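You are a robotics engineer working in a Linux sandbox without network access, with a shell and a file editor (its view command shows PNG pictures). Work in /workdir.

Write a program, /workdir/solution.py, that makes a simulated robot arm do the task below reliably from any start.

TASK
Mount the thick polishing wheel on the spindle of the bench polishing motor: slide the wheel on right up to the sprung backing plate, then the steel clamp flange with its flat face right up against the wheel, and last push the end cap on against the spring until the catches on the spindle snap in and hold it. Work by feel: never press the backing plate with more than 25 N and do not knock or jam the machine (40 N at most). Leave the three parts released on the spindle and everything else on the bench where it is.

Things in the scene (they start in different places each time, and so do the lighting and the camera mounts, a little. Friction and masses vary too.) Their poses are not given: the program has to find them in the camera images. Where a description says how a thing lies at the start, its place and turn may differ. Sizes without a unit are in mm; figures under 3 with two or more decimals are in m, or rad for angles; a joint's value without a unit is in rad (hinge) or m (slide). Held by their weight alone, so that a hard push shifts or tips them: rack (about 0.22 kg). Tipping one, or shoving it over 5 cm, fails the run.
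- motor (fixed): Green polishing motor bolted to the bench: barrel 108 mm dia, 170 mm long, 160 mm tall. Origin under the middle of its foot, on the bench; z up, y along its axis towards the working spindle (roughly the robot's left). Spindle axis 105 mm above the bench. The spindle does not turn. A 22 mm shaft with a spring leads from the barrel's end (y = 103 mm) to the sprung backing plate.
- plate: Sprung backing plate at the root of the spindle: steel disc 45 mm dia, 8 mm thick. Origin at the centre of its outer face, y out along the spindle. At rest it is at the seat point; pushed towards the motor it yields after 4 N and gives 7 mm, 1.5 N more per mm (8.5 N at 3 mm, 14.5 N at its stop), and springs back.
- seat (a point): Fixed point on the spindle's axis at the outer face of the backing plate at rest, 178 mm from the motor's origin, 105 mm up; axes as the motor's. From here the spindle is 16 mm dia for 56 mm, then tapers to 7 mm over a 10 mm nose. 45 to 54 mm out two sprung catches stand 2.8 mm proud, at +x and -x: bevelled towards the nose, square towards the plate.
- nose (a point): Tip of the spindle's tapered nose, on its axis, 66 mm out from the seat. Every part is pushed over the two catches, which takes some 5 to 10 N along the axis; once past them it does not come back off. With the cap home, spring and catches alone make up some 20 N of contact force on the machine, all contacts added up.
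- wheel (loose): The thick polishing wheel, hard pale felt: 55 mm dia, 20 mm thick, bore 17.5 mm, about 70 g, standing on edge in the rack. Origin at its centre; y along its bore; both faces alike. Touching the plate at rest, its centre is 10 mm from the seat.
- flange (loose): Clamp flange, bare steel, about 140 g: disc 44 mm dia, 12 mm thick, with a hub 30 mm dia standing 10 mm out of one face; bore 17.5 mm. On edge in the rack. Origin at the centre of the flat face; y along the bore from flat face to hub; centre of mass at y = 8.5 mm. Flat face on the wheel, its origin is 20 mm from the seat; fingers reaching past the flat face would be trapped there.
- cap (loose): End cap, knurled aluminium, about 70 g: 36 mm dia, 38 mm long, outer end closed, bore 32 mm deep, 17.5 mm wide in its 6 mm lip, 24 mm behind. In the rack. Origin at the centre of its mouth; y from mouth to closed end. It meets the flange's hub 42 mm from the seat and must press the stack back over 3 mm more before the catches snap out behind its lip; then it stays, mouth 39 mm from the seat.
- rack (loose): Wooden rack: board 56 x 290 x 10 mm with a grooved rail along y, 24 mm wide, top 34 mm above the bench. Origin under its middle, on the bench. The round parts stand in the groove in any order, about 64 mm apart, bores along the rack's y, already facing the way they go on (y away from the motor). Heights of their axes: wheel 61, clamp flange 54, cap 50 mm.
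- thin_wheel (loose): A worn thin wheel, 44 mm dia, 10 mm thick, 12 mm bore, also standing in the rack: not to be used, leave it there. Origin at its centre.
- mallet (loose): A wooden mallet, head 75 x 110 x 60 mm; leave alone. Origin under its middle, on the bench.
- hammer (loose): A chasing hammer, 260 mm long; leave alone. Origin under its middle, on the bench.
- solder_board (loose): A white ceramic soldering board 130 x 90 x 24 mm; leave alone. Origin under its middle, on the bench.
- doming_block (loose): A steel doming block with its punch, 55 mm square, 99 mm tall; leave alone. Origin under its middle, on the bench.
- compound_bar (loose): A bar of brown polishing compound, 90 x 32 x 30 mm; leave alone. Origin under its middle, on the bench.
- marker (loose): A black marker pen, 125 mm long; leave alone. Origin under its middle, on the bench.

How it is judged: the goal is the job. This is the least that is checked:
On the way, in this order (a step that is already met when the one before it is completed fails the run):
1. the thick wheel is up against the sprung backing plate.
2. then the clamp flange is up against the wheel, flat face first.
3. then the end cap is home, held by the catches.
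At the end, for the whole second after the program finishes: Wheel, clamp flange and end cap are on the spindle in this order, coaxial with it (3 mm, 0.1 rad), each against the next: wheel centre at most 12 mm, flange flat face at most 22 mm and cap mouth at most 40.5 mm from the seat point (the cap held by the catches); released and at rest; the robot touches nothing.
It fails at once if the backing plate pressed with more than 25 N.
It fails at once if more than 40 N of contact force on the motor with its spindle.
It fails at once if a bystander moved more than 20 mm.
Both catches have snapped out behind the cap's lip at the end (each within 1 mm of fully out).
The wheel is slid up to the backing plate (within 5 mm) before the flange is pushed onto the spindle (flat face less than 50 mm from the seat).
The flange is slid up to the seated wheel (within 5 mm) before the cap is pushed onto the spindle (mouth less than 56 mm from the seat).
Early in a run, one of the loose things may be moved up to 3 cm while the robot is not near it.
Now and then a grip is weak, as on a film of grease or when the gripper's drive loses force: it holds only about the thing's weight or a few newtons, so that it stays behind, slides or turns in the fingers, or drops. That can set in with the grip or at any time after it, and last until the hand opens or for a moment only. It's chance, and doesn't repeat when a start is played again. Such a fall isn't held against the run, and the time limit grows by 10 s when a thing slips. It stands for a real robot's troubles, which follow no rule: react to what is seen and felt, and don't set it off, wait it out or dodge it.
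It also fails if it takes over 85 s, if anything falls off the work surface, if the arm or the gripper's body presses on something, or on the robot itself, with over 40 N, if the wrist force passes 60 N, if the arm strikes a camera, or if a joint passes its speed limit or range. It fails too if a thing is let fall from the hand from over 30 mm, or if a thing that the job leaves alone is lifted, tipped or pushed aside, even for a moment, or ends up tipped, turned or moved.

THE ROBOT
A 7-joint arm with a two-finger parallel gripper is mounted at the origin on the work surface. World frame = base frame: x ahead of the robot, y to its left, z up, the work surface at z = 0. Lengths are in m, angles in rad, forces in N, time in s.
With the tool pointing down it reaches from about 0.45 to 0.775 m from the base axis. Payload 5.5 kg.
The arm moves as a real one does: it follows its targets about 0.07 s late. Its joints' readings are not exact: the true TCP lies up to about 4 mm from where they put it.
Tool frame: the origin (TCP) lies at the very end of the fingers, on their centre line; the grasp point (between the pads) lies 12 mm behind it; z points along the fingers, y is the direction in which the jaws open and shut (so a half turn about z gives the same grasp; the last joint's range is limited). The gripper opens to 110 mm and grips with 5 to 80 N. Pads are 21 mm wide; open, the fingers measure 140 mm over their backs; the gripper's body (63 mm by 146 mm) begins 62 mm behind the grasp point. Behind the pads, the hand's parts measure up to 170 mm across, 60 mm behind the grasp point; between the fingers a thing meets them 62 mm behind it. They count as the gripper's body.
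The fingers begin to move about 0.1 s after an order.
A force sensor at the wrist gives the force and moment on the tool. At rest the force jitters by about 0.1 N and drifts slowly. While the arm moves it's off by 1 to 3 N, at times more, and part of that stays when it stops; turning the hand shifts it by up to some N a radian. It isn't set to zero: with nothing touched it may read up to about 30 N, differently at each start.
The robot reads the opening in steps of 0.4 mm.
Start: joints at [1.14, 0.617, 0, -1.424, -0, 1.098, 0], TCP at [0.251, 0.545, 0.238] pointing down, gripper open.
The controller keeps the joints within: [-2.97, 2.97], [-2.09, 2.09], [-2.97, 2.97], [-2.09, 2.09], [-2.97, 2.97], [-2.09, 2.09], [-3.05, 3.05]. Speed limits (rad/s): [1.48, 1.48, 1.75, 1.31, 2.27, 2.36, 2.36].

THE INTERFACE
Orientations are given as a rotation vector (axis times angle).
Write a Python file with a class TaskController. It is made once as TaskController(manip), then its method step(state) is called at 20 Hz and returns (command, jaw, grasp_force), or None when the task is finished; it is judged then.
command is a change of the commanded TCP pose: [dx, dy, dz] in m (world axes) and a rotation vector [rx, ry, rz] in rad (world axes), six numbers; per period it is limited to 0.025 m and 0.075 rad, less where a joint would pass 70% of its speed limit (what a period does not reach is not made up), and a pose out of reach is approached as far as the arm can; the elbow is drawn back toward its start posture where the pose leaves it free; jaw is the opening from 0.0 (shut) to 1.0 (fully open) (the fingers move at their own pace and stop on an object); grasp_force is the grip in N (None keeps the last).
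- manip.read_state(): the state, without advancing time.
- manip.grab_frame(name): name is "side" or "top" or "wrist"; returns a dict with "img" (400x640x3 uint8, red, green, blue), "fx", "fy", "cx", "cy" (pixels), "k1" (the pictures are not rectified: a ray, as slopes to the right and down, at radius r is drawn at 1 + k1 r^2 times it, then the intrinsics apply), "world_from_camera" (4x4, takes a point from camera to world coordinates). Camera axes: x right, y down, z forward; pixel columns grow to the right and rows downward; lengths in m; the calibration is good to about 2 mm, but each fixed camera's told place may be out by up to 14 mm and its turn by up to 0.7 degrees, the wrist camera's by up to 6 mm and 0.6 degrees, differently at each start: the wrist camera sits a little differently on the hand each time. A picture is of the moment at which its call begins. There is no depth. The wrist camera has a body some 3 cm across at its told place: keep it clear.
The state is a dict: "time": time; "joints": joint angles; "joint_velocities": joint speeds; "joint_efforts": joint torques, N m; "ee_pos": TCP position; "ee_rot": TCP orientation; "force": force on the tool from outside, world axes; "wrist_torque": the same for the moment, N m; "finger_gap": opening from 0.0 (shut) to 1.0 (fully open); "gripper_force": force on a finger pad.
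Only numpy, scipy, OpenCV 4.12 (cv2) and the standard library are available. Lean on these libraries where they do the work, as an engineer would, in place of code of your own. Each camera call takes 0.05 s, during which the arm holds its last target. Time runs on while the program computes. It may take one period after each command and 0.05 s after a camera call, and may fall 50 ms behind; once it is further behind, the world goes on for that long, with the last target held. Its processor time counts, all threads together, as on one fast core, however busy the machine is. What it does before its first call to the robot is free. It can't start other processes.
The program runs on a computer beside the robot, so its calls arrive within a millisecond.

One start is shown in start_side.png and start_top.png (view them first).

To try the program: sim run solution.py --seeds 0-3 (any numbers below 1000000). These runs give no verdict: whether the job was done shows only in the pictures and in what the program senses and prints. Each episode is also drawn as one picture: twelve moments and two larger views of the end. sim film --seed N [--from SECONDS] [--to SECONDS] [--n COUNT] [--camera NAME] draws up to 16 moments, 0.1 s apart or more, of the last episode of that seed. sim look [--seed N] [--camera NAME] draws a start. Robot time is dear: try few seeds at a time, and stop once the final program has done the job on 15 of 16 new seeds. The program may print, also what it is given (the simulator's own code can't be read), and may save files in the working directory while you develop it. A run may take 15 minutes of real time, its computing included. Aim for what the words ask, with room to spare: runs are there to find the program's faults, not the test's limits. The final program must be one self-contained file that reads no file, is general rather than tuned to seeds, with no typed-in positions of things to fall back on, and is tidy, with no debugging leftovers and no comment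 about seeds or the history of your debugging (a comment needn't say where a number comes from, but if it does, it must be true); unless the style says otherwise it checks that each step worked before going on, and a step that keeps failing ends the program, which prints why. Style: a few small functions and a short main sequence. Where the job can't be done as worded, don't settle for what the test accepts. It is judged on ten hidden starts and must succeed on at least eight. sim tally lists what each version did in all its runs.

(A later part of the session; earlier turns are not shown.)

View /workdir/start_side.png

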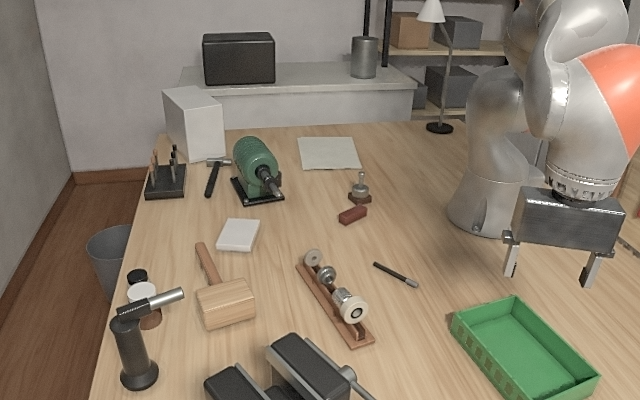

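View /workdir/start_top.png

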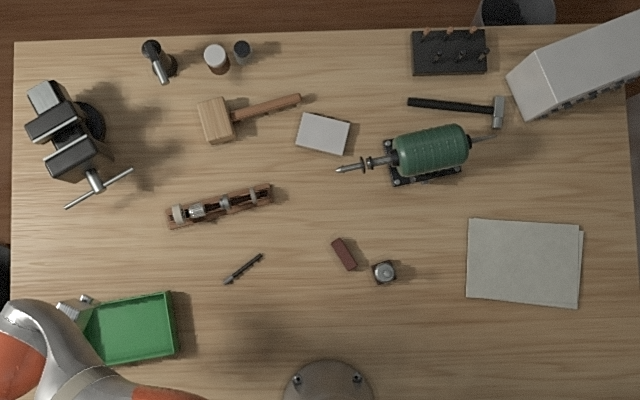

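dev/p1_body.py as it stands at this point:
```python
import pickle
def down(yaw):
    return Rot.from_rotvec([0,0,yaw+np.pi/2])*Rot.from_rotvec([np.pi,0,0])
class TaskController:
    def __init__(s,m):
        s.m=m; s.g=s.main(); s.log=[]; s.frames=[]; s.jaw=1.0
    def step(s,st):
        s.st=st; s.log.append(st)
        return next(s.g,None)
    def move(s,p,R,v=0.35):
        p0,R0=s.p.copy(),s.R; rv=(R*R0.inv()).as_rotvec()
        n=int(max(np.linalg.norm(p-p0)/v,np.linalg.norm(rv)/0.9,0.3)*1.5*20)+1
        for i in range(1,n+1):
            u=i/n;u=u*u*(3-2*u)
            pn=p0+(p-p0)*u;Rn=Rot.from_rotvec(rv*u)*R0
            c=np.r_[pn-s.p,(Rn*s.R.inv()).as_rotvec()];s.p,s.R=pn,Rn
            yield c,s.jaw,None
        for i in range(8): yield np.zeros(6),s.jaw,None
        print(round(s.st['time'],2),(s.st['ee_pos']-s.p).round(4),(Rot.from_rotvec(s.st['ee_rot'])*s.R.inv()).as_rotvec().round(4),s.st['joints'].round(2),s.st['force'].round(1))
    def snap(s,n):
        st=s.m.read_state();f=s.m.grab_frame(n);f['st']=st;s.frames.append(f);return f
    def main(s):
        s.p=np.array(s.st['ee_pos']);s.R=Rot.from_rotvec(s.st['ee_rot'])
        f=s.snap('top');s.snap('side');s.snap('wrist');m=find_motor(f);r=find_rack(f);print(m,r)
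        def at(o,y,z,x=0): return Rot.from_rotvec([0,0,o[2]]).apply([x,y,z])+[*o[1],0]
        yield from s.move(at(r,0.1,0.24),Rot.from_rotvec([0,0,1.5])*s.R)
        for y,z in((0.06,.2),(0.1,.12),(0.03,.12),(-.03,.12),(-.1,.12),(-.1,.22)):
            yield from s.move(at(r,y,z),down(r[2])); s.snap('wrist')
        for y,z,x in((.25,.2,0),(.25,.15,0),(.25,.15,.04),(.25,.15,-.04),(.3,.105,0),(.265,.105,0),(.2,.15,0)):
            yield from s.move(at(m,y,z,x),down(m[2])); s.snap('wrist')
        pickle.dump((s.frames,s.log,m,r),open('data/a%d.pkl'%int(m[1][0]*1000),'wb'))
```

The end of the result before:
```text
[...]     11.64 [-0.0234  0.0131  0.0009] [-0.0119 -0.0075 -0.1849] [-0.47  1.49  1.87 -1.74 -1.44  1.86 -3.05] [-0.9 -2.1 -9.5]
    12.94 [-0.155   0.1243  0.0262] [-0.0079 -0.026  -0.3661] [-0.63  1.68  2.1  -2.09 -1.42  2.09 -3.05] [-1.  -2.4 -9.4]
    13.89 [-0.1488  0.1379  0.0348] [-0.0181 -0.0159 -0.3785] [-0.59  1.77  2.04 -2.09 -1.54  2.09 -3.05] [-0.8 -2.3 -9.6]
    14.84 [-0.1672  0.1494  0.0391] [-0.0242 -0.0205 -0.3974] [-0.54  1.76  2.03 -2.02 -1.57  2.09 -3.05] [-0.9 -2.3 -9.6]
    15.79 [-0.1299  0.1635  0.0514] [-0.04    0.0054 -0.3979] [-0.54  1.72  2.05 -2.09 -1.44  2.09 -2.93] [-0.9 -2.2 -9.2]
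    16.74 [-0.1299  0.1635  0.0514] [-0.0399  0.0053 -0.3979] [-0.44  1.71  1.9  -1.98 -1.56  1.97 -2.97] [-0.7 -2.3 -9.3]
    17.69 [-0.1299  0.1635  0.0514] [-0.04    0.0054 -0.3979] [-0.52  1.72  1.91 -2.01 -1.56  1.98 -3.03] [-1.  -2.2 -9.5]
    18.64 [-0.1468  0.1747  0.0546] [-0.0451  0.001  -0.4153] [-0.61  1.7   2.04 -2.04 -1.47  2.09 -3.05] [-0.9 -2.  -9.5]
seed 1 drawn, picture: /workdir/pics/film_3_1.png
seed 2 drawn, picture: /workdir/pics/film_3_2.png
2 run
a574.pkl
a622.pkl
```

```bash
cd /workdir; rm data/*; sed -i 's/Rot.from_rotvec(\[0,0,1.5\])\*s.R/Rot.from_rotvec([0,0,-1.5])*s.R/; s/v=0.35/v=0.25/' dev/p1_body.py; cat dev/coarse.py dev/p1_body.py > dev/p1.py; sim run dev/p1.py --seeds 1,4; ls data
cat > dev/show.py <<'E'
import pickle,sys,cv2,numpy as np
fr=pickle.load(open(sys.argv[1],'rb'))[0]
I=[f['img'][...,::-1] for f in fr[3:]]
while len(I)%3: I.append(I[0]*0)
cv2.imwrite('m.png',np.vstack([np.hstack(I[i:i+3]) for i in range(0,len(I),3)]))
E
python3 dev/show.py data/a622.pkl
```

View /workdir/m.png

```text
seed 1: ran (19.47 s, 0.17 s of it while the program computed)
  peaks (forces smoothed over 0.04 s; joint_speed as a share of its limit): {'wrist_N': 3.04, 'joint_speed': 0.59}
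  printed:
    (0.8534440994262695, array([ 0.622, -0.216]), np.float64(0.24500000000000088)) (0.7098780870437622, array([0.546, 0.332]), np.float64(-0.034999999999999365))
    3.27 [ 0.  0. -0.] [-0.0001 -0.      0.    ] [ 0.76  0.86 -0.19 -1.01  0.14  1.29  0.95] [-0.4 -6.  -2.9]
    5.77 [0. 0. 0.] [-0. -0. -0.] [ 0.74  0.83 -0.22 -1.16  0.17  1.16  2.13] [-0.6 -4.9 -2.7]
    6.77 [0. 0. 0.] [-0.      0.     -0.0001] [ 0.74  0.98 -0.14 -1.09  0.13  1.07  2.2 ] [-0.2 -5.  -2.7]
    7.72 [0. 0. 0.] [-0. -0. -0.] [ 0.64  0.88 -0.1  -1.28  0.09  0.98  2.14] [-0.4 -5.  -2.6]
    8.67 [ 0. -0.  0.] [-0. -0. -0.] [ 0.55  0.82 -0.07 -1.41  0.06  0.92  2.07] [-0.5 -4.9 -2.8]
    9.62 [0. 0. 0.] [-0.  0.  0.] [ 0.44  0.76 -0.05 -1.53  0.05  0.86  1.98] [-0.4 -4.7 -2.8]
    10.72 [0. 0. 0.] [-0. -0. -0.] [ 0.43  0.62 -0.04 -1.47  0.03  1.05  1.99] [-0.4 -4.9 -2.8]
    12.42 [ 0. -0.  0.] [-0.0001  0.     -0.    ] [ 0.05  0.59 -0.   -1.59  0.    0.97  1.37] [-0.4 -5.4 -2.6]
    13.37 [0. 0. 0.] [-0.0001 -0.      0.    ] [ 0.05  0.66 -0.   -1.62  0.    0.87  1.37] [-0.3 -5.3 -2.6]
    14.32 [0. 0. 0.] [-0.  0.  0.] [ 0.06  0.73 -0.   -1.48  0.    0.93  1.39] [-0.6 -5.3 -2.8]
    15.27 [ 0. -0.  0.] [-0.      0.     -0.0001] [ 0.03  0.59 -0.   -1.74  0.    0.81  1.36] [-0.6 -5.3 -2.6]
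    16.22 [ 0.  0. -0.] [-0.  0. -0.] [ 0.13  0.72  0.   -1.66 -0.    0.77  1.46] [-0.6 -5.5 -2.7]
    17.17 [0. 0. 0.] [-0.0001  0.      0.    ] [ 0.07  0.73  0.   -1.64 -0.    0.78  1.4 ] [-0.6 -5.4 -2.9]
    18.12 [-0.  0. -0.] [-0.  0. -0.] [-0.04  0.68 -0.   -1.58  0.    0.89  1.29] [-0.3 -5.1 -2.8]
seed 4: ran (20.2 s, 0.15 s of it while the program computed)
  peaks (forces smoothed over 0.04 s; joint_speed as a share of its limit): {'wrist_N': 3.02, 'joint_speed': 0.65}
  printed:
    (0.8562816977500916, array([ 0.55 , -0.264]), np.float64(-0.2799999999999996)) (0.752364993095398, array([0.482, 0.304]), np.float64(-0.20999999999999952))
    3.25 [ 0. -0.  0.] [ 0. -0. -0.] [ 0.79  0.72 -0.2  -1.26  0.14  1.18  0.95] [-7.6  0.5 -2.3]
    6.05 [ 0. -0. -0.] [ 0.      0.     -0.0001] [ 0.79  0.7  -0.25 -1.41  0.18  1.06  2.29] [-6.6  0.4 -2.3]
    7.05 [-0. -0. -0.] [-0.      0.     -0.0001] [ 0.77  0.86 -0.16 -1.33  0.14  0.96  2.36] [-6.5  0.3 -2.1]
    8.0 [0. 0. 0.] [ 0.0001 -0.     -0.    ] [ 0.68  0.76 -0.11 -1.53  0.1   0.86  2.31] [-6.6  0.4 -2.5]
    8.95 [ 0. -0.  0.] [ 0.     -0.     -0.0001] [ 0.58  0.69 -0.08 -1.67  0.07  0.79  2.25] [-6.6  0.2 -2.1]
    9.9 [ 0. -0.  0.] [ 0.     -0.0001 -0.0001] [ 0.47  0.61 -0.06 -1.81  0.06  0.72  2.16] [-6.7  0.1 -2.5]
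    11.0 [ 0. -0.  0.] [ 0.0001 -0.     -0.    ] [ 0.46  0.45 -0.05 -1.75  0.03  0.94  2.18] [-6.6  0.2 -2.6]
    13.15 [ 0. -0. -0.] [ 0.     -0.     -0.0001] [ 0.    0.7  -0.06 -1.38  0.05  1.06  1.78] [-6.7  0.2 -2.3]
    14.1 [ 0. -0.  0.] [ 0.     -0.     -0.0001] [-0.01  0.77 -0.04 -1.41  0.04  0.96  1.79] [-6.7  0.3 -2.3]
    15.05 [ 0. -0. -0.] [ 0.  0. -0.] [-0.04  0.85 -0.03 -1.26  0.03  1.03  1.78] [-6.6 -0.  -2.5]
    16.0 [ 0. -0.  0.] [ 0. -0. -0.] [-0.01  0.69 -0.02 -1.55  0.02  0.9   1.82] [-6.7  0.1 -2.2]
    16.95 [0. 0. 0.] [ 0.     -0.0001 -0.    ] [ 0.05  0.86 -0.01 -1.37  0.01  0.91  1.88] [-6.7  0.3 -2.2]
    17.9 [0. 0. 0.] [ 0.  0. -0.] [-0.01  0.84 -0.01 -1.41  0.01  0.89  1.83] [-6.5  0.5 -2.5]
    18.85 [-0. -0.  0.] [ 0.  0. -0.] [-0.11  0.75 -0.01 -1.45  0.01  0.94  1.73] [-6.7  0.2 -2.3]
seed 1 drawn, picture: /workdir/pics/film_5_1.png
seed 4 drawn, picture: /workdir/pics/film_5_4.png
2 run
a550.pkl
a622.pkl
```

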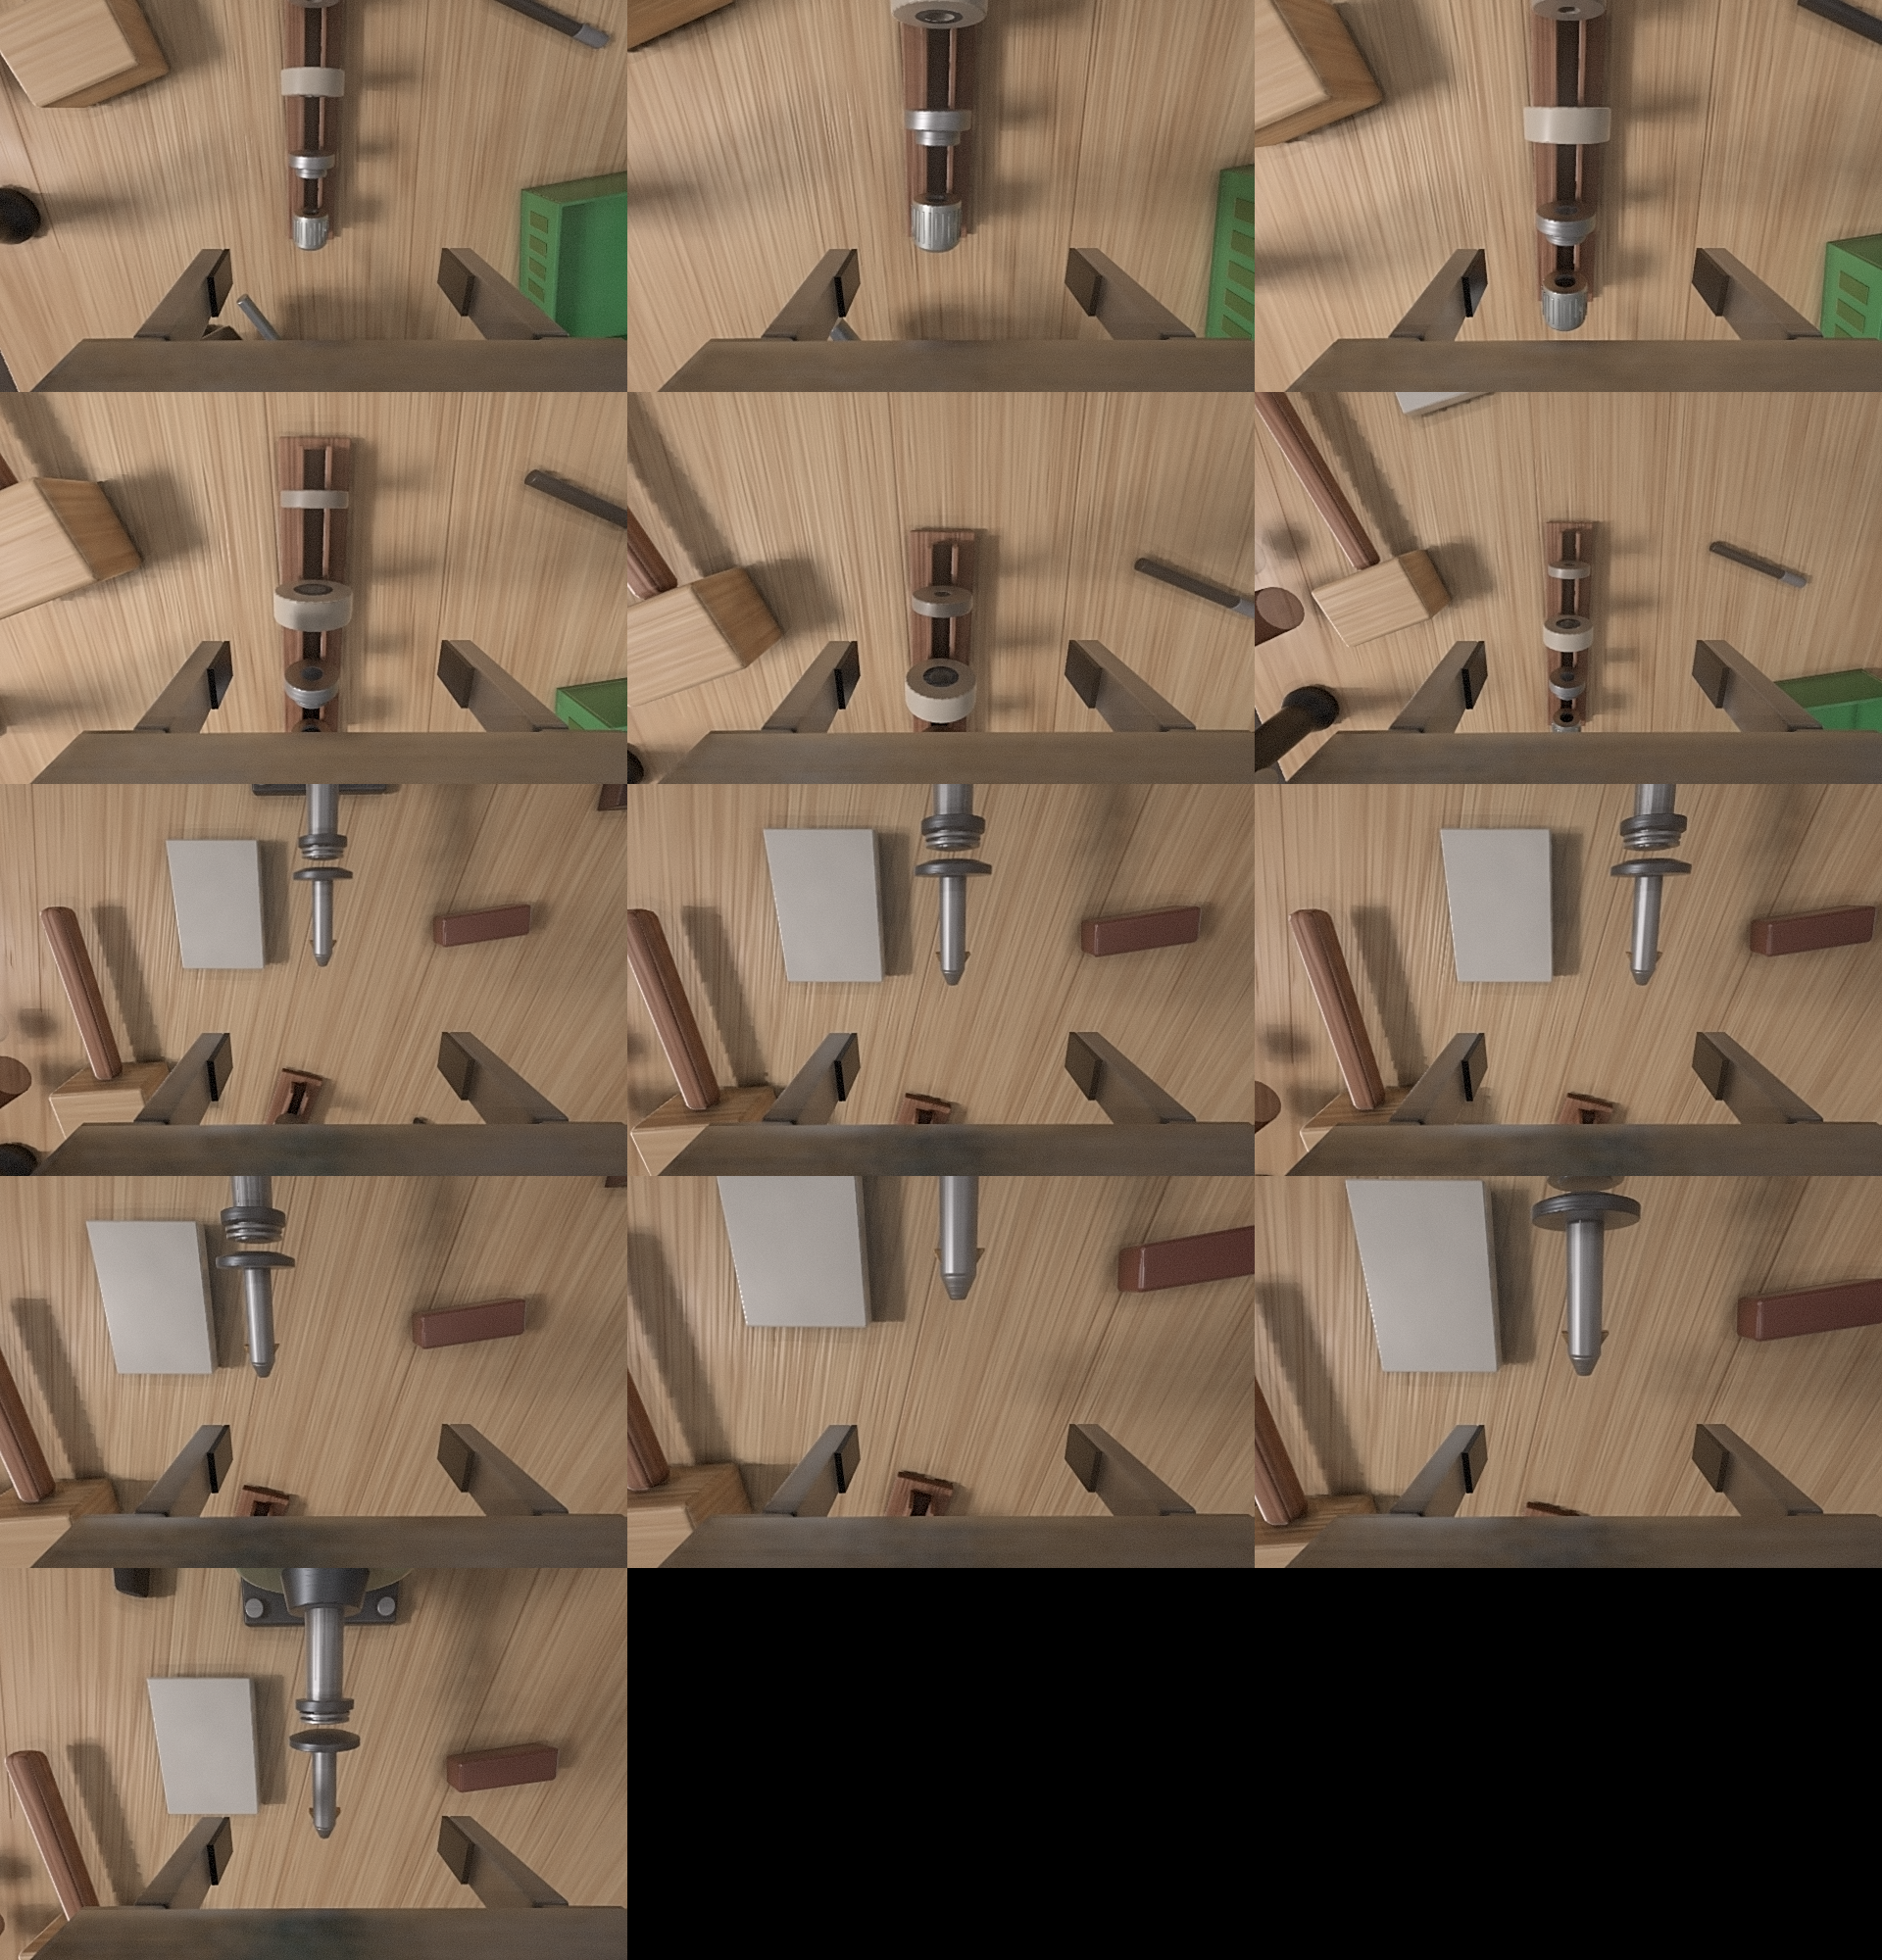

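```bash
cd /workdir; cat > dev/z.py <<'E'
import pickle,sys,cv2,numpy as np
rows=[]
for n in ('a622','a550'):
    fr=pickle.load(open(f'data/{n}.pkl','rb'))[0]
    im=fr[14]['img'][...,::-1]
    z=lambda a,k: cv2.resize(a,None,fx=k,fy=k,interpolation=cv2.INTER_CUBIC)
    rows.append(np.hstack([z(im[240:360,130:260],6),z(im[240:360,430:590],6)]))
    print({k:v for k,v in fr[14].items() if k in('fx','cx','cy','k1')}, fr[14]['st']['finger_gap'])
    from scipy.spatial.transform import Rotation as R
    st=fr[14]['st'];T=np.eye(4);T[:3,:3]=R.from_rotvec(st['ee_rot']).as_matrix();T[:3,3]=st['ee_pos'];print((np.linalg.inv(T)@fr[14]['world_from_camera']).round(4))
cv2.imwrite('m.png',np.vstack(rows))
A=pickle.load(open(f'data/a622.pkl','rb'))[0];B=pickle.load(open(f'data/a550.pkl','rb'))[0]
cv2.imwrite('m2.png',np.hstack([z(f['img'][:350,260:380,::-1],3.5) for f in (A[5],A[14],B[4],B[5],B[14])]))
E
python3 dev/z.py
```

View /workdir/m.png

View /workdir/m2.png

```text
{'fx': 296.30167980592876, 'cx': 317.90170465769575, 'cy': 203.2881980386253, 'k1': 0.01085028541474593} 0.9990769230769232
[[ 2.000e-04  9.531e-01  3.027e-01 -7.920e-02]
 [-1.000e+00  6.000e-04 -1.000e-03  1.680e-02]
 [-1.100e-03 -3.027e-01  9.531e-01 -1.373e-01]
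 [ 0.000e+00  0.000e+00  0.000e+00  1.000e+00]]
{'fx': 296.30167980592876, 'cx': 317.90170465769575, 'cy': 203.2881980386253, 'k1': 0.01085028541474593} 0.9990769230769232
[[ 3.000e-04  9.531e-01  3.027e-01 -7.920e-02]
 [-1.000e+00  6.000e-04 -1.000e-03  1.680e-02]
 [-1.200e-03 -3.027e-01  9.531e-01 -1.373e-01]
 [ 0.000e+00  0.000e+00  0.000e+00  1.000e+00]]
```

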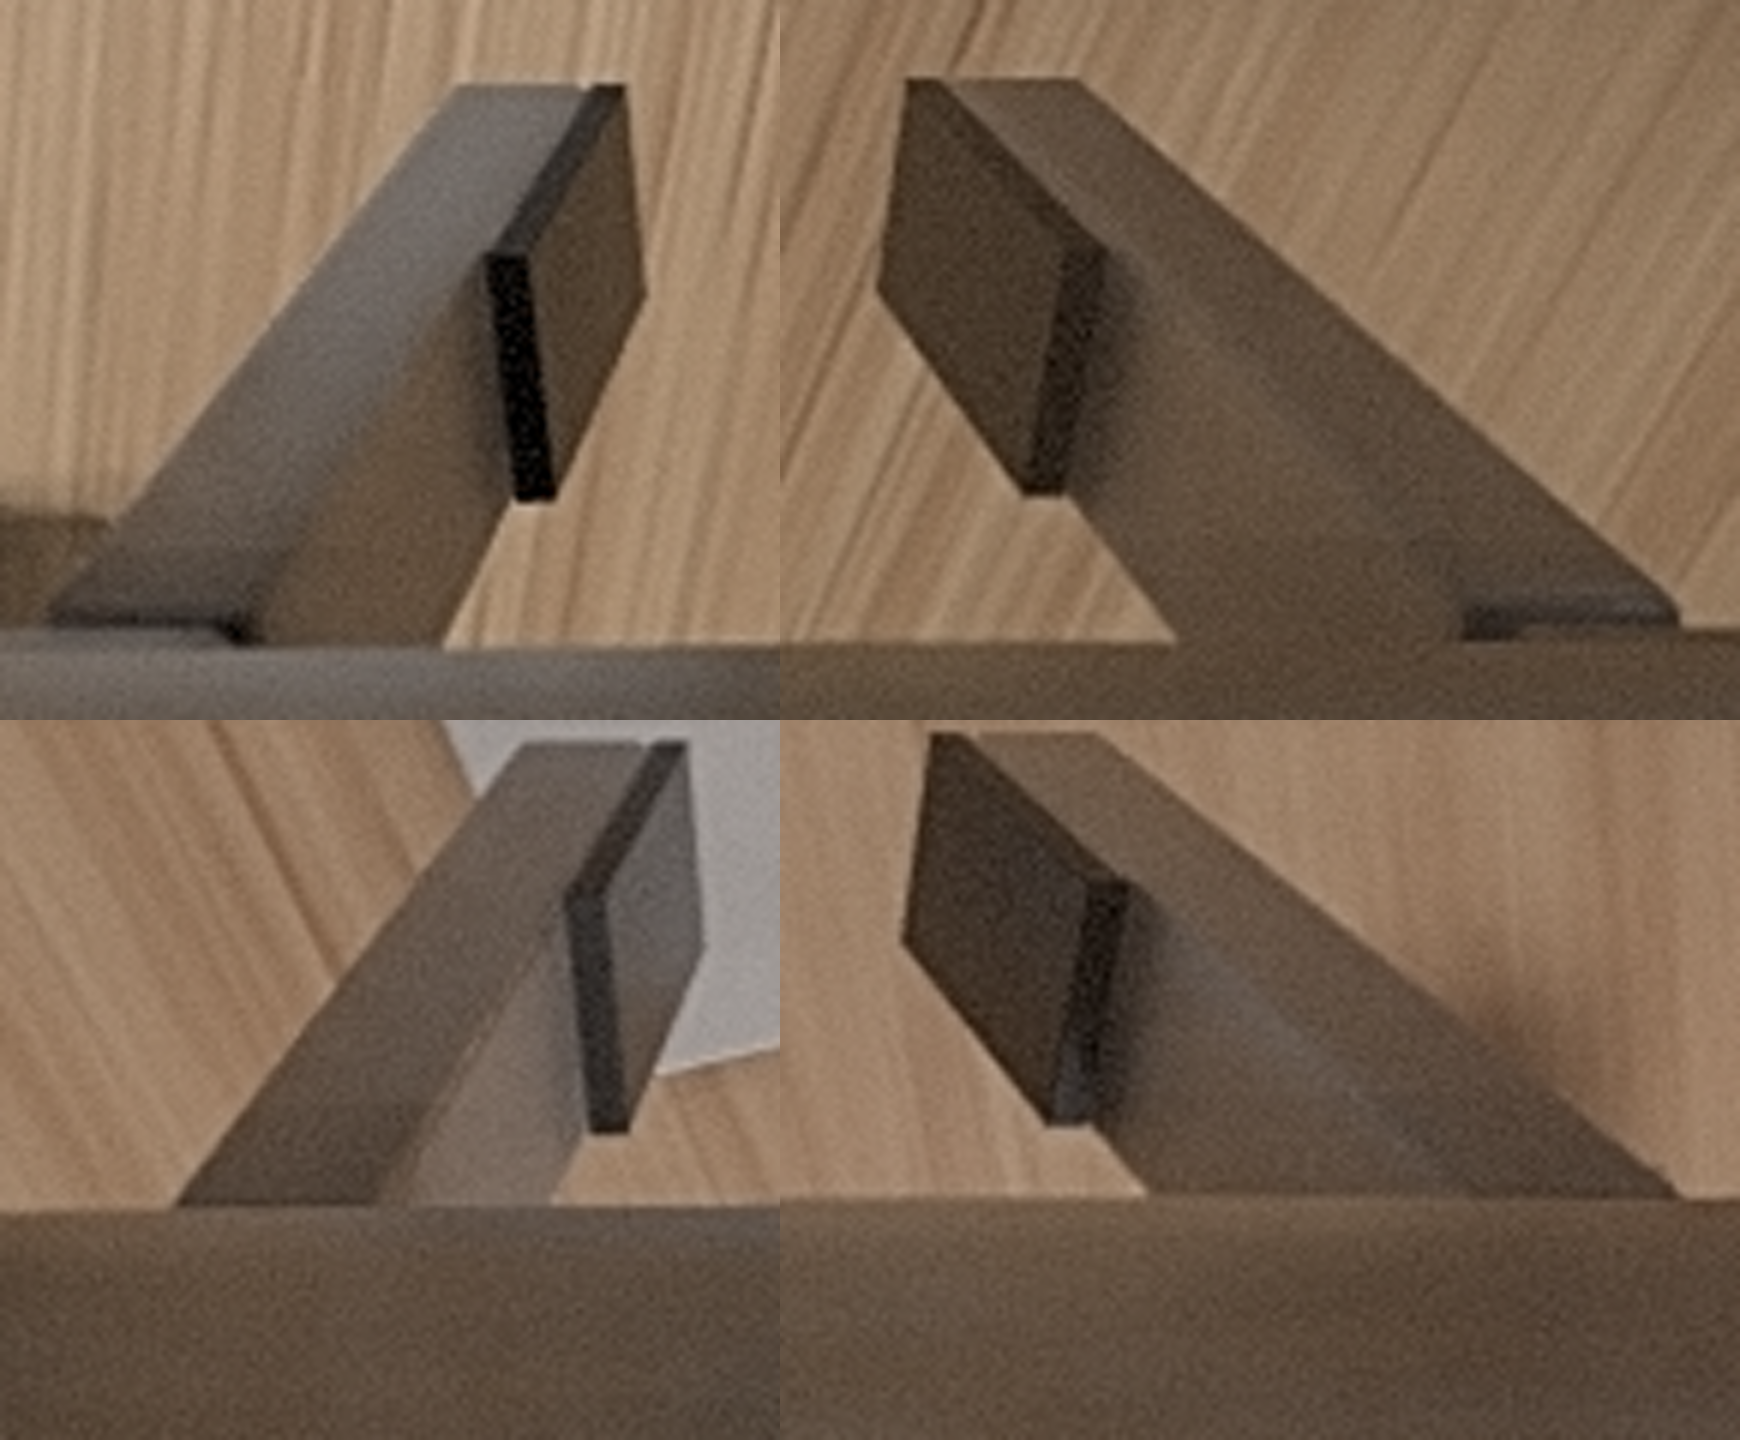

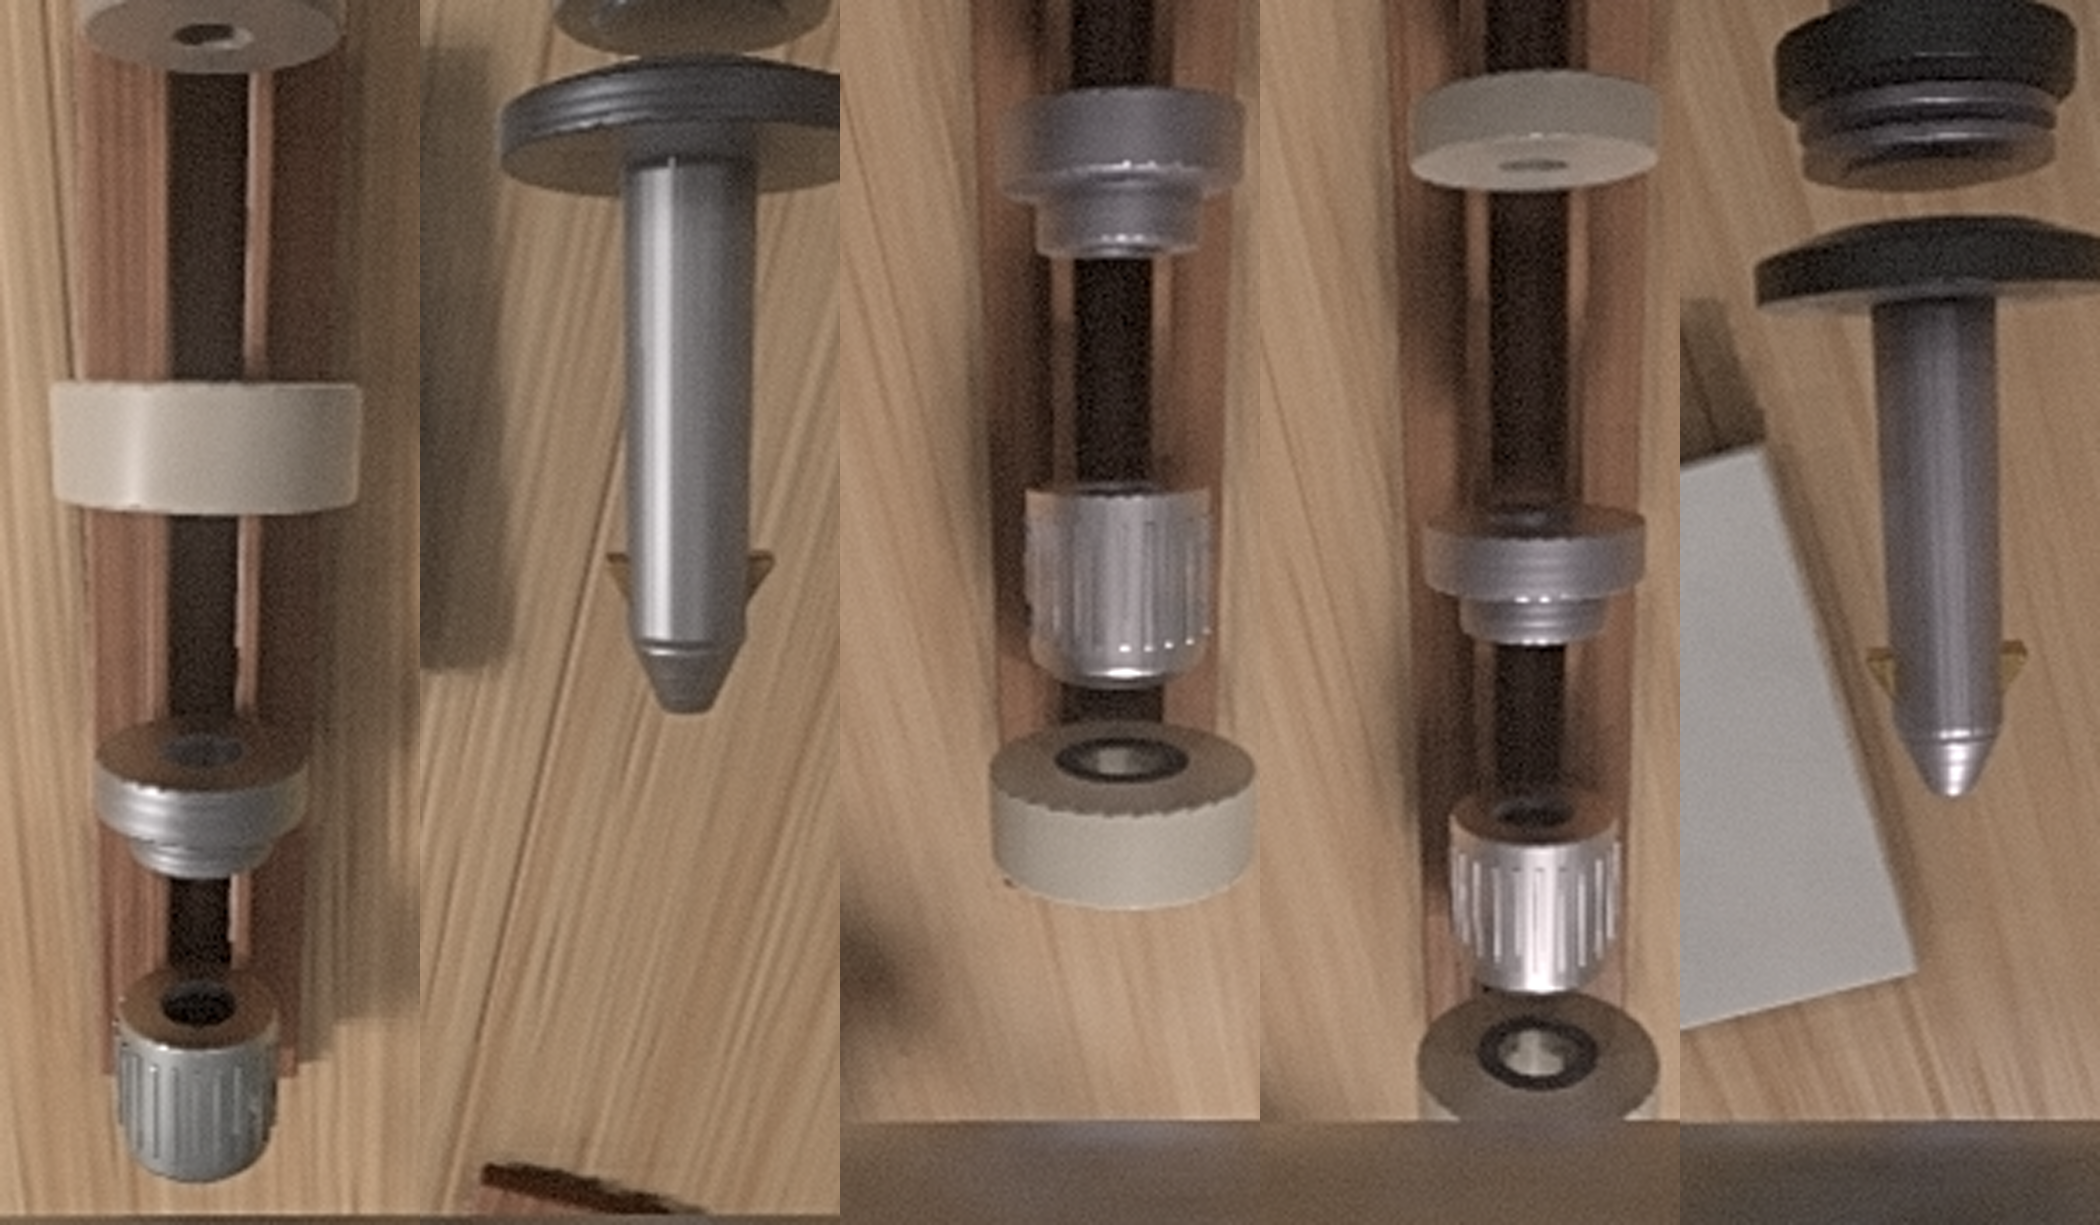

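```bash
cd /workdir; cat > dev/vis.py <<'E'
import itertools
from dataclasses import dataclass
import cv2
import numpy as np
from scipy.ndimage import map_coordinates
from scipy.optimize import least_squares
from scipy.signal import find_peaks
from scipy.spatial.transform import Rotation

MM = 1e-3
def pose(xyz=(0, 0, 0), rotvec=(0, 0, 0)):
    T = np.eye(4)
    T[:3, :3] = Rotation.from_rotvec(rotvec).as_matrix()
    T[:3, 3] = xyz
    return T
def apply(T, pts):
    return pts @ T[:3, :3].T + T[:3, 3]
inv = np.linalg.inv

class Solid:
    def __init__(s, profile, rings=()):
        s.profile = np.array(profile, float) * MM
        s.rings = np.vstack([s.profile, np.reshape(rings, (-1, 2)) * MM])
    def outline(s, eye):
        pts, tans = [], []
        for y, r in s.rings:
            a = np.linspace(0, 2*np.pi, max(8, int(2*np.pi*r/(2.5*MM))), endpoint=False)
            pts.append(np.c_[r*np.cos(a), np.full_like(a, y), r*np.sin(a)])
            tans.append(np.c_[-np.sin(a), 0*a, np.cos(a)])
        for (y0, r0), (y1, r1) in zip(s.profile, s.profile[1:]):
            if y1 - y0 < 2*MM: continue
            c = (r0 + (r1-r0)/(y1-y0)*(eye[1]-y0)) / np.hypot(eye[0], eye[2])
            if abs(c) >= 1: continue
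            for a in np.arctan2(eye[2], eye[0]) + np.arccos(c)*np.array([-1, 1]):
                p, t = segment([r0*np.cos(a), y0, r0*np.sin(a)], [r1*np.cos(a), y1, r1*np.sin(a)])
                pts.append(p); tans.append(t)
        pts, tans = np.vstack(pts), np.vstack(tans)
        ray = eye - pts
        ray /= np.linalg.norm(ray, axis=1, keepdims=True)
        q = pts[:, None] + ray[:, None]*np.geomspace(1*MM, 70*MM, 24)[:, None]
        radius = np.interp(q[..., 1], *s.profile.T, left=0, right=0)
        seen = ~(np.hypot(q[..., 0], q[..., 2]) < radius - 0.15*MM).any(1)
        return pts[seen], tans[seen]

def segment(a, b, step=1.5*MM):
    a, b = np.array(a), np.array(b)
    L = np.linalg.norm(b-a); n = max(1, int(L/step))
    return a + np.outer((np.arange(n)+.5)/n, b-a), np.tile((b-a)/L, (n, 1))

class Hand:
    def __init__(s, g=(55, 10.5, 11, 70, 58, 0, -31.5, -74)):
        h, px, fx, fo, fi, fz, bx, bz = g
        E = [[(-px, h, 0), (px, h, 0)], [(px, h, -1), (px, h, -23)], [(-fx, fi+1, fz), (-fx, fo-1, fz)],
             [(-fx, fo, -1), (-fx, fo, -45)], [(fx, fi, -27), (fx, fi, -36)]]
        E = np.array(E, float); E = np.vstack([E, E*[1, -1, 1], [[(bx, -15, bz), (bx, 35, bz)]]])*MM
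        s.id=np.concatenate([np.full(len(segment(*e,step=MM)[0]),i) for i,e in enumerate(E)])
        s.pts, s.tans = map(np.vstack, zip(*(segment(*e,step=MM) for e in E)))
    def outline(s, eye): return s.pts, s.tans

WHEEL = Solid([(-10, 27.5), (10, 27.5)], [(-10, 8.75), (10, 8.75)])
THIN = Solid([(-5, 22), (5, 22)], [(-5, 6), (5, 6)])
FLANGE = Solid([(0, 22), (12, 22), (12.01, 15), (22, 15)], [(0, 8.75)])
CAP = Solid([(0, 18), (38, 18)], [(0, 8.75)])
SPINDLE = Solid([(-5, 22.5), (0, 22.5), (0.01, 8), (56, 8), (66, 3.5)])

class View:
    def __init__(s, frame, cam, tool=None, gap=0.11):
        s.f, s.cam, s.tool, s.gap = frame, cam, tool, gap
        s.from_world=inv(cam)
        L = np.log(cv2.GaussianBlur(frame["img"].astype(np.float32), (0, 0), 0.7) + 20)
        s.ch = np.dstack([L.mean(2), 2*(L[..., 0]-L[..., 2]), 2*(L[..., 0]-L[..., 1])])
        gx, gy = (cv2.Sobel(s.ch, cv2.CV_32F, *d, scale=1/8) for d in ((1, 0), (0, 1)))
        J = np.dstack([(gx*gx).sum(2), (gx*gy).sum(2), (gy*gy).sum(2)])
        s.J = J
        B = cv2.GaussianBlur(J, (0, 0), 0.8)
        s.dirs = np.dstack([B[...,0]-B[...,2], 2*B[...,1]])/(B[...,0]+B[...,2]+0.05**2)[...,None]
    def project(s, pts):
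        c = apply(s.from_world, pts); f = s.f
        u = c[..., :2]/np.maximum(c[..., 2:], 1e-3)
        u = u*(1+f["k1"]*np.sum(u*u, -1, keepdims=True))
        return u*[f["fx"], f["fy"]]+[f["cx"], f["cy"]]
    def hidden(s, pts):
        if s.tool is None: return np.zeros(len(pts), bool)
        p = apply(inv(s.tool), pts); d = apply(inv(s.tool), s.cam[:3, 3]) - p
        h = s.gap/2 + 0.5*MM
        boxes = np.array([[(-.012, h, -.08), (.012, h+.016, .001)], [(-.012, -h-.016, -.08), (.012, -h, .001)], [(-.033, -.09, -.2), (.033, .09, -.073)]])
        t = (boxes[:, :, None]-p)/d
        near, far = t.min(1).max(-1), t.max(1).min(-1)
        return ((near < far) & (far > 0)).any(0)
    def contour(s, model, T):
        p, t = model.outline(apply(inv(T), s.cam[:3, 3]))
        w = apply(T, p); uv = s.project(w)
        d = s.project(apply(T, p+t*1e-4))-uv
        n = d[:, ::-1]*[1, -1]/np.linalg.norm(d, axis=1, keepdims=True)
        ok = ~s.hidden(w) & (uv > 4).all(1) & (uv < [635, 395]).all(1)
        return p[ok], uv[ok], n[ok]

def match(model, T, views, shifts):
    total, count = np.zeros(len(shifts)), 20
    for v in views:
        p, _, n = v.contour(model, T)
        uv = np.rint(v.project(apply(T, p[None]+shifts[:, None]))).astype(int)
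        d = v.dirs[np.clip(uv[..., 1], 0, 399), np.clip(uv[..., 0], 0, 639)]
        total += (d*np.c_[n[:, 0]**2-n[:, 1]**2, 2*n[:, 0]*n[:, 1]]).sum((1, 2)); count += len(p)
    return total/count

def edges(v, uv, n, reach):
    o = np.arange(-reach-.5, reach+.51, .5)
    q = (uv[:, None]+n[:, None]*o[:, None]).astype(np.float32)
    J = cv2.remap(v.J, q, None, cv2.INTER_CUBIC)
    g = np.sqrt(np.maximum(0, np.einsum("ijk,ik->ij", J, np.c_[n[:, 0]**2, 2*n[:, 0]*n[:, 1], n[:, 1]**2])))
    a, b, c = g[:, :-2], g[:, 1:-1], g[:, 2:]
    w = np.where((b > a) & (b >= c), b/(b+0.05), 0)
    k = np.argmax(w*np.exp(-.5*(o[1:-1]/reach)**2), 1); i = np.arange(len(uv))
    off = o[k+1]+.25*(a-c)[i, k]/np.minimum((a-2*b+c)[i, k], -1e-9)
    return uv+n*np.clip(off, -reach, reach)[:, None], w[i, k]

def fit(model, T0, views, sigma, reaches=(4, 3, 2, 1.5), x0=None):
    sigma = np.array(sigma, float); x = np.zeros(6)
    at = lambda x: T0 @ pose(*(x*sigma).reshape(2, 3))
    for reach in reaches:
        obs = []
        for v in views:
            p, uv, n = v.contour(model, at(x))
            if len(p): obs.append((v, p, n, *edges(v, uv, n, reach)))
        def res(x):
            T = at(x)
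            return np.concatenate([w*((v.project(apply(T, p))-e)*n).sum(1) for v, p, n, e, w in obs]+[0.5*x])
        x = least_squares(res, x, loss="cauchy", f_scale=reach/6, max_nfev=5).x
    return at(x)

def grid(*axes):
    return np.array(list(itertools.product(*axes)), float)*MM
def draw(v, model, T, im, k=1, col=(0,255,0)):
    for u in v.contour(model, T)[1]: cv2.circle(im, tuple(np.rint(((u+.5)*k-.5)*4).astype(int)), 4, col, -1, cv2.LINE_AA, 2)
E
cat > dev/t2.py <<'E'
import sys;sys.path.insert(0,'dev')
from vis import *
import pickle,time
np.set_printoptions(precision=2,suppress=True,linewidth=160)
rows=[]
for n in ('a622','a550'):
    fr,log,m,r=pickle.load(open(f'data/{n}.pkl','rb'))
    tool=lambda f:pose(f['st']['ee_pos'],f['st']['ee_rot'])
    told=inv(tool(fr[2]))@fr[2]['world_from_camera']
    H=Hand()
    for idx in ([2],[3],[9],[12],list(range(2,15,2))):
        t=time.time()
        V=[View(fr[i],told) for i in idx]
        G=grid(*[np.arange(-7.5,8,1.5)]*3); sc=match(H,np.eye(4),V,G)
        T=fit(H,pose(G[sc.argmax()]),V,[.005]*3+[.006]*3)
        mount=inv(T)@told
        print(idx,G[sc.argmax()]*1e3,round(sc.max(),2),(mount[:3,3]-told[:3,3])*1e3,np.degrees(Rotation.from_matrix(inv(T)[:3,:3]).as_rotvec()),round(time.time()-t,2))
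    R=[]
    for v in V:
        p,uv,nn=v.contour(H,T);e,w=edges(v,uv,nn,2);R.append(((e-uv)*nn).sum(1))
    R=np.median(R,0);print([np.round(R[H.id==i].mean(),2).item() for i in range(11)])
    im=cv2.resize(fr[2]['img'][...,::-1],None,fx=3,fy=3,interpolation=cv2.INTER_CUBIC);draw(V[0],H,T,im,3);rows.append(im[700:1100])
cv2.imwrite('m.png',np.vstack(rows))
E
python3 dev/t2.py
```

View /workdir/m.png

```text
[2] [ 1.5  4.5 -1.5] 0.52 [-1.47 -3.9   1.2 ] [ 0.23 -0.32  0.12] 0.1
[3] [ 1.5  4.5 -1.5] 0.53 [-1.47 -3.78  1.06] [ 0.34 -0.37  0.3 ] 0.07
[9] [ 1.5  4.5 -1.5] 0.56 [-1.95 -4.26  1.72] [0.05 0.13 0.03] 0.07
[12] [ 1.5  4.5 -1.5] 0.59 [-2.21 -4.66  1.47] [ 0.1  -0.04  0.44] 0.07
[2, 4, 6, 8, 10, 12, 14] [ 1.5  4.5 -1.5] 0.59 [-1.86 -4.67  1.22] [ 0.11 -0.22  0.46] 0.52
[-0.13, -1.75, -1.52, 0.02, -0.34, 0.14, 1.68, 0.87, -0.07, 0.23, -0.14]
[2] [-1.5  0.   4.5] 0.59 [ 1.55 -0.43 -4.  ] [ 0.19 -0.04  0.51] 0.08
[3] [-1.5  0.   6. ] 0.46 [ 2.37 -0.41 -5.64] [-0.22 -0.37  0.02] 0.07
[9] [-1.5  0.   4.5] 0.54 [ 0.94 -0.96 -4.07] [-0.    0.08  0.56] 0.07
[12] [-1.5  0.   4.5] 0.55 [ 1.72 -1.05 -4.56] [-0.01 -0.34  0.6 ] 0.07
[2, 4, 6, 8, 10, 12, 14] [-1.5  0.   4.5] 0.58 [ 1.67 -0.41 -4.38] [ 0.15 -0.21  0.45] 0.49
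[-0.16, -1.55, -1.44, 0.14, -1.09, 0.13, 1.69, 0.68, -0.13, -0.07, -0.13]
```

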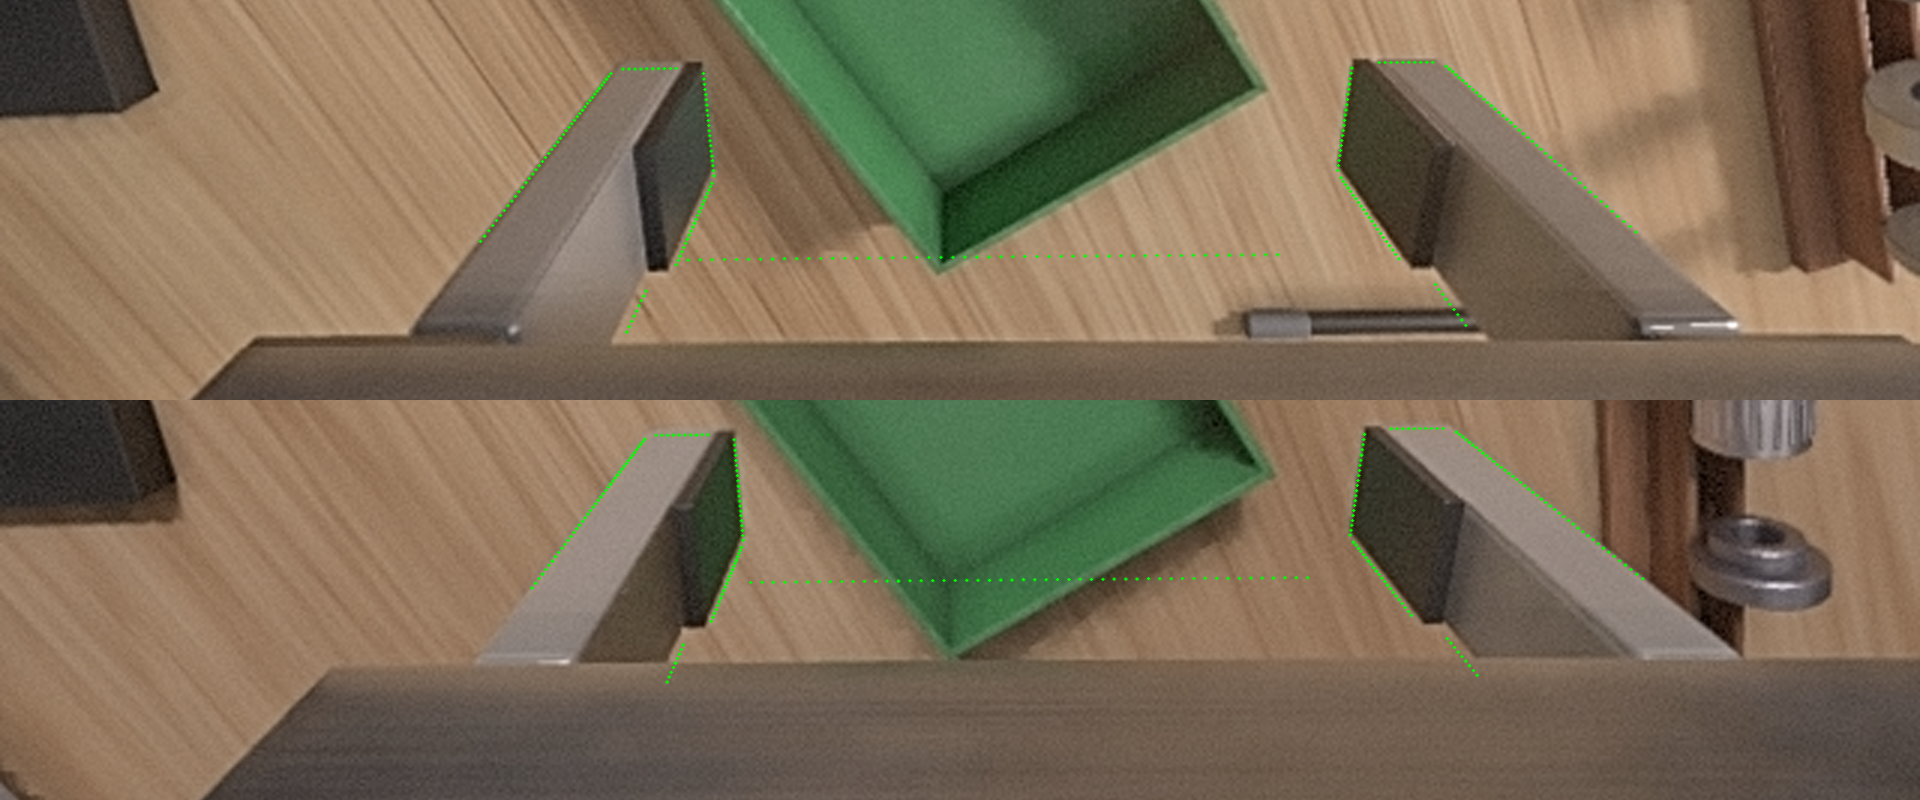

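```bash
cd /workdir; cat > dev/t3.py <<'E'
import sys;sys.path.insert(0,'dev')
from vis import *
import pickle,time
np.set_printoptions(precision=2,suppress=True,linewidth=160)
tool=lambda f:pose(f['st']['ee_pos'],f['st']['ee_rot'])
def rays(f,uv):
    u=(np.array(uv)-[f['cx'],f['cy']])/f['fx']; u=u/(1+f['k1']*(u*u).sum(-1,keepdims=True)); return np.c_[u,np.ones(len(u))]
C={'a622':dict(nt=((624,85),(908,79)),ft=((647,293),(877,290)),fT=((553,500),(1025,495)),nT=((526,255),(1062,250)),fo=((459,85),(1079,79))),
   'a550':dict(nt=((687,22),(932,13)),ft=((706,227),(902,221)),fT=((628,413),(1052,406)),nT=((604,178),(1090,163)),fo=((524,23),(1101,13)))}
for n in ('a622','a550'):
    fr,log,m,r=pickle.load(open(f'data/{n}.pkl','rb'))
    told=inv(tool(fr[2]))@fr[2]['world_from_camera']
    sift=cv2.SIFT_create(contrastThreshold=0.015);mask=np.zeros((400,640),np.uint8);mask[:235]=1
    K=[sift.detectAndCompute(cv2.cvtColor(f['img'],cv2.COLOR_RGB2GRAY),mask) for f in fr]
    M=[]
    for i in range(2,16):
      for j in range(i+1,min(i+4,16)):
        mm=[a for a,b in cv2.BFMatcher().knnMatch(K[i][1],K[j][1],2) if a.distance<.65*b.distance]
        if len(mm)>8: M.append((i,j,np.array([K[i][0][a.queryIdx].pt for a in mm]),np.array([K[j][0][a.trainIdx].pt for a in mm])))
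    def res(x):
        mt=told.copy();mt[:3,:3]=Rotation.from_rotvec(x[:3]).as_matrix()@told[:3,:3];o=[]
        f=dict(fr[2]);f['fx']*=1+x[4];f['fy']=f['fx']
        for i,j,a,b in M:
            A,B=tool(fr[i])@mt,tool(fr[j])@mt
            d=rays(f,a)@A[:3,:3].T;P=A[:3,3]+d*((x[3]-A[2,3])/d[:,2:])
            c=apply(inv(B),P);o.append(((c/c[:,2:]-rays(f,b))[:,:2]*296).ravel())
        return np.concatenate(o)
    x=np.zeros(5)
    for fs in(3,1,.4): x=least_squares(res,x,loss='cauchy',f_scale=fs).x
    print(n,np.degrees(x[:3]),x[3]*1e3,x[4],np.median(abs(res(x))),len(res(x)))
    Rm=Rotation.from_rotvec(x[:3]).as_matrix()@told[:3,:3]
    for k,(a,b) in C[n].items():
        uv=[(130+a[0]/6-.42,240+a[1]/6-.42),(430+(b[0]-780)/6-.42,240+b[1]/6-.42)]
        d=rays(fr[2],uv)@Rm.T; d/=d[:,2:]; s=(140 if k=='fo' else 110)/(d[0,1]-d[1,1]);print(k,d[0]*s,d[1]*s)
E
python3 dev/t3.py
```

```text
a622 [-0.36 -0.36  0.21] 1.5295468803035852 0.0050155203813332236 1.5491172846864885 2452
nt [ 69.03  43.83 136.14] [ 68.58 -66.17 136.14]
ft [ 89.56  43.72 136.61] [ 89.26 -66.28 136.61]
fT [ 89.8   43.67 110.16] [ 89.22 -66.33 110.16]
nT [ 69.44  43.75 110.68] [ 69.04 -66.25 110.68]
fo [ 69.88  58.54 137.9 ] [ 69.45 -81.46 137.9 ]
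a550 [-0.44 -0.33  0.4 ] -1.5930902742313051 0.007870458449576524 1.6847736296080933 1606
nt [ 65.97  40.12 142.04] [ 65.53 -69.88 142.04]
ft [ 86.43  40.09 142.25] [ 86.09 -69.91 142.25]
fT [ 86.5   39.85 115.8 ] [ 86.   -70.15 115.8 ]
nT [ 66.46  39.93 116.17] [ 65.53 -70.07 116.17]
fo [ 66.58  54.87 143.31] [ 66.15 -85.13 143.31]
```

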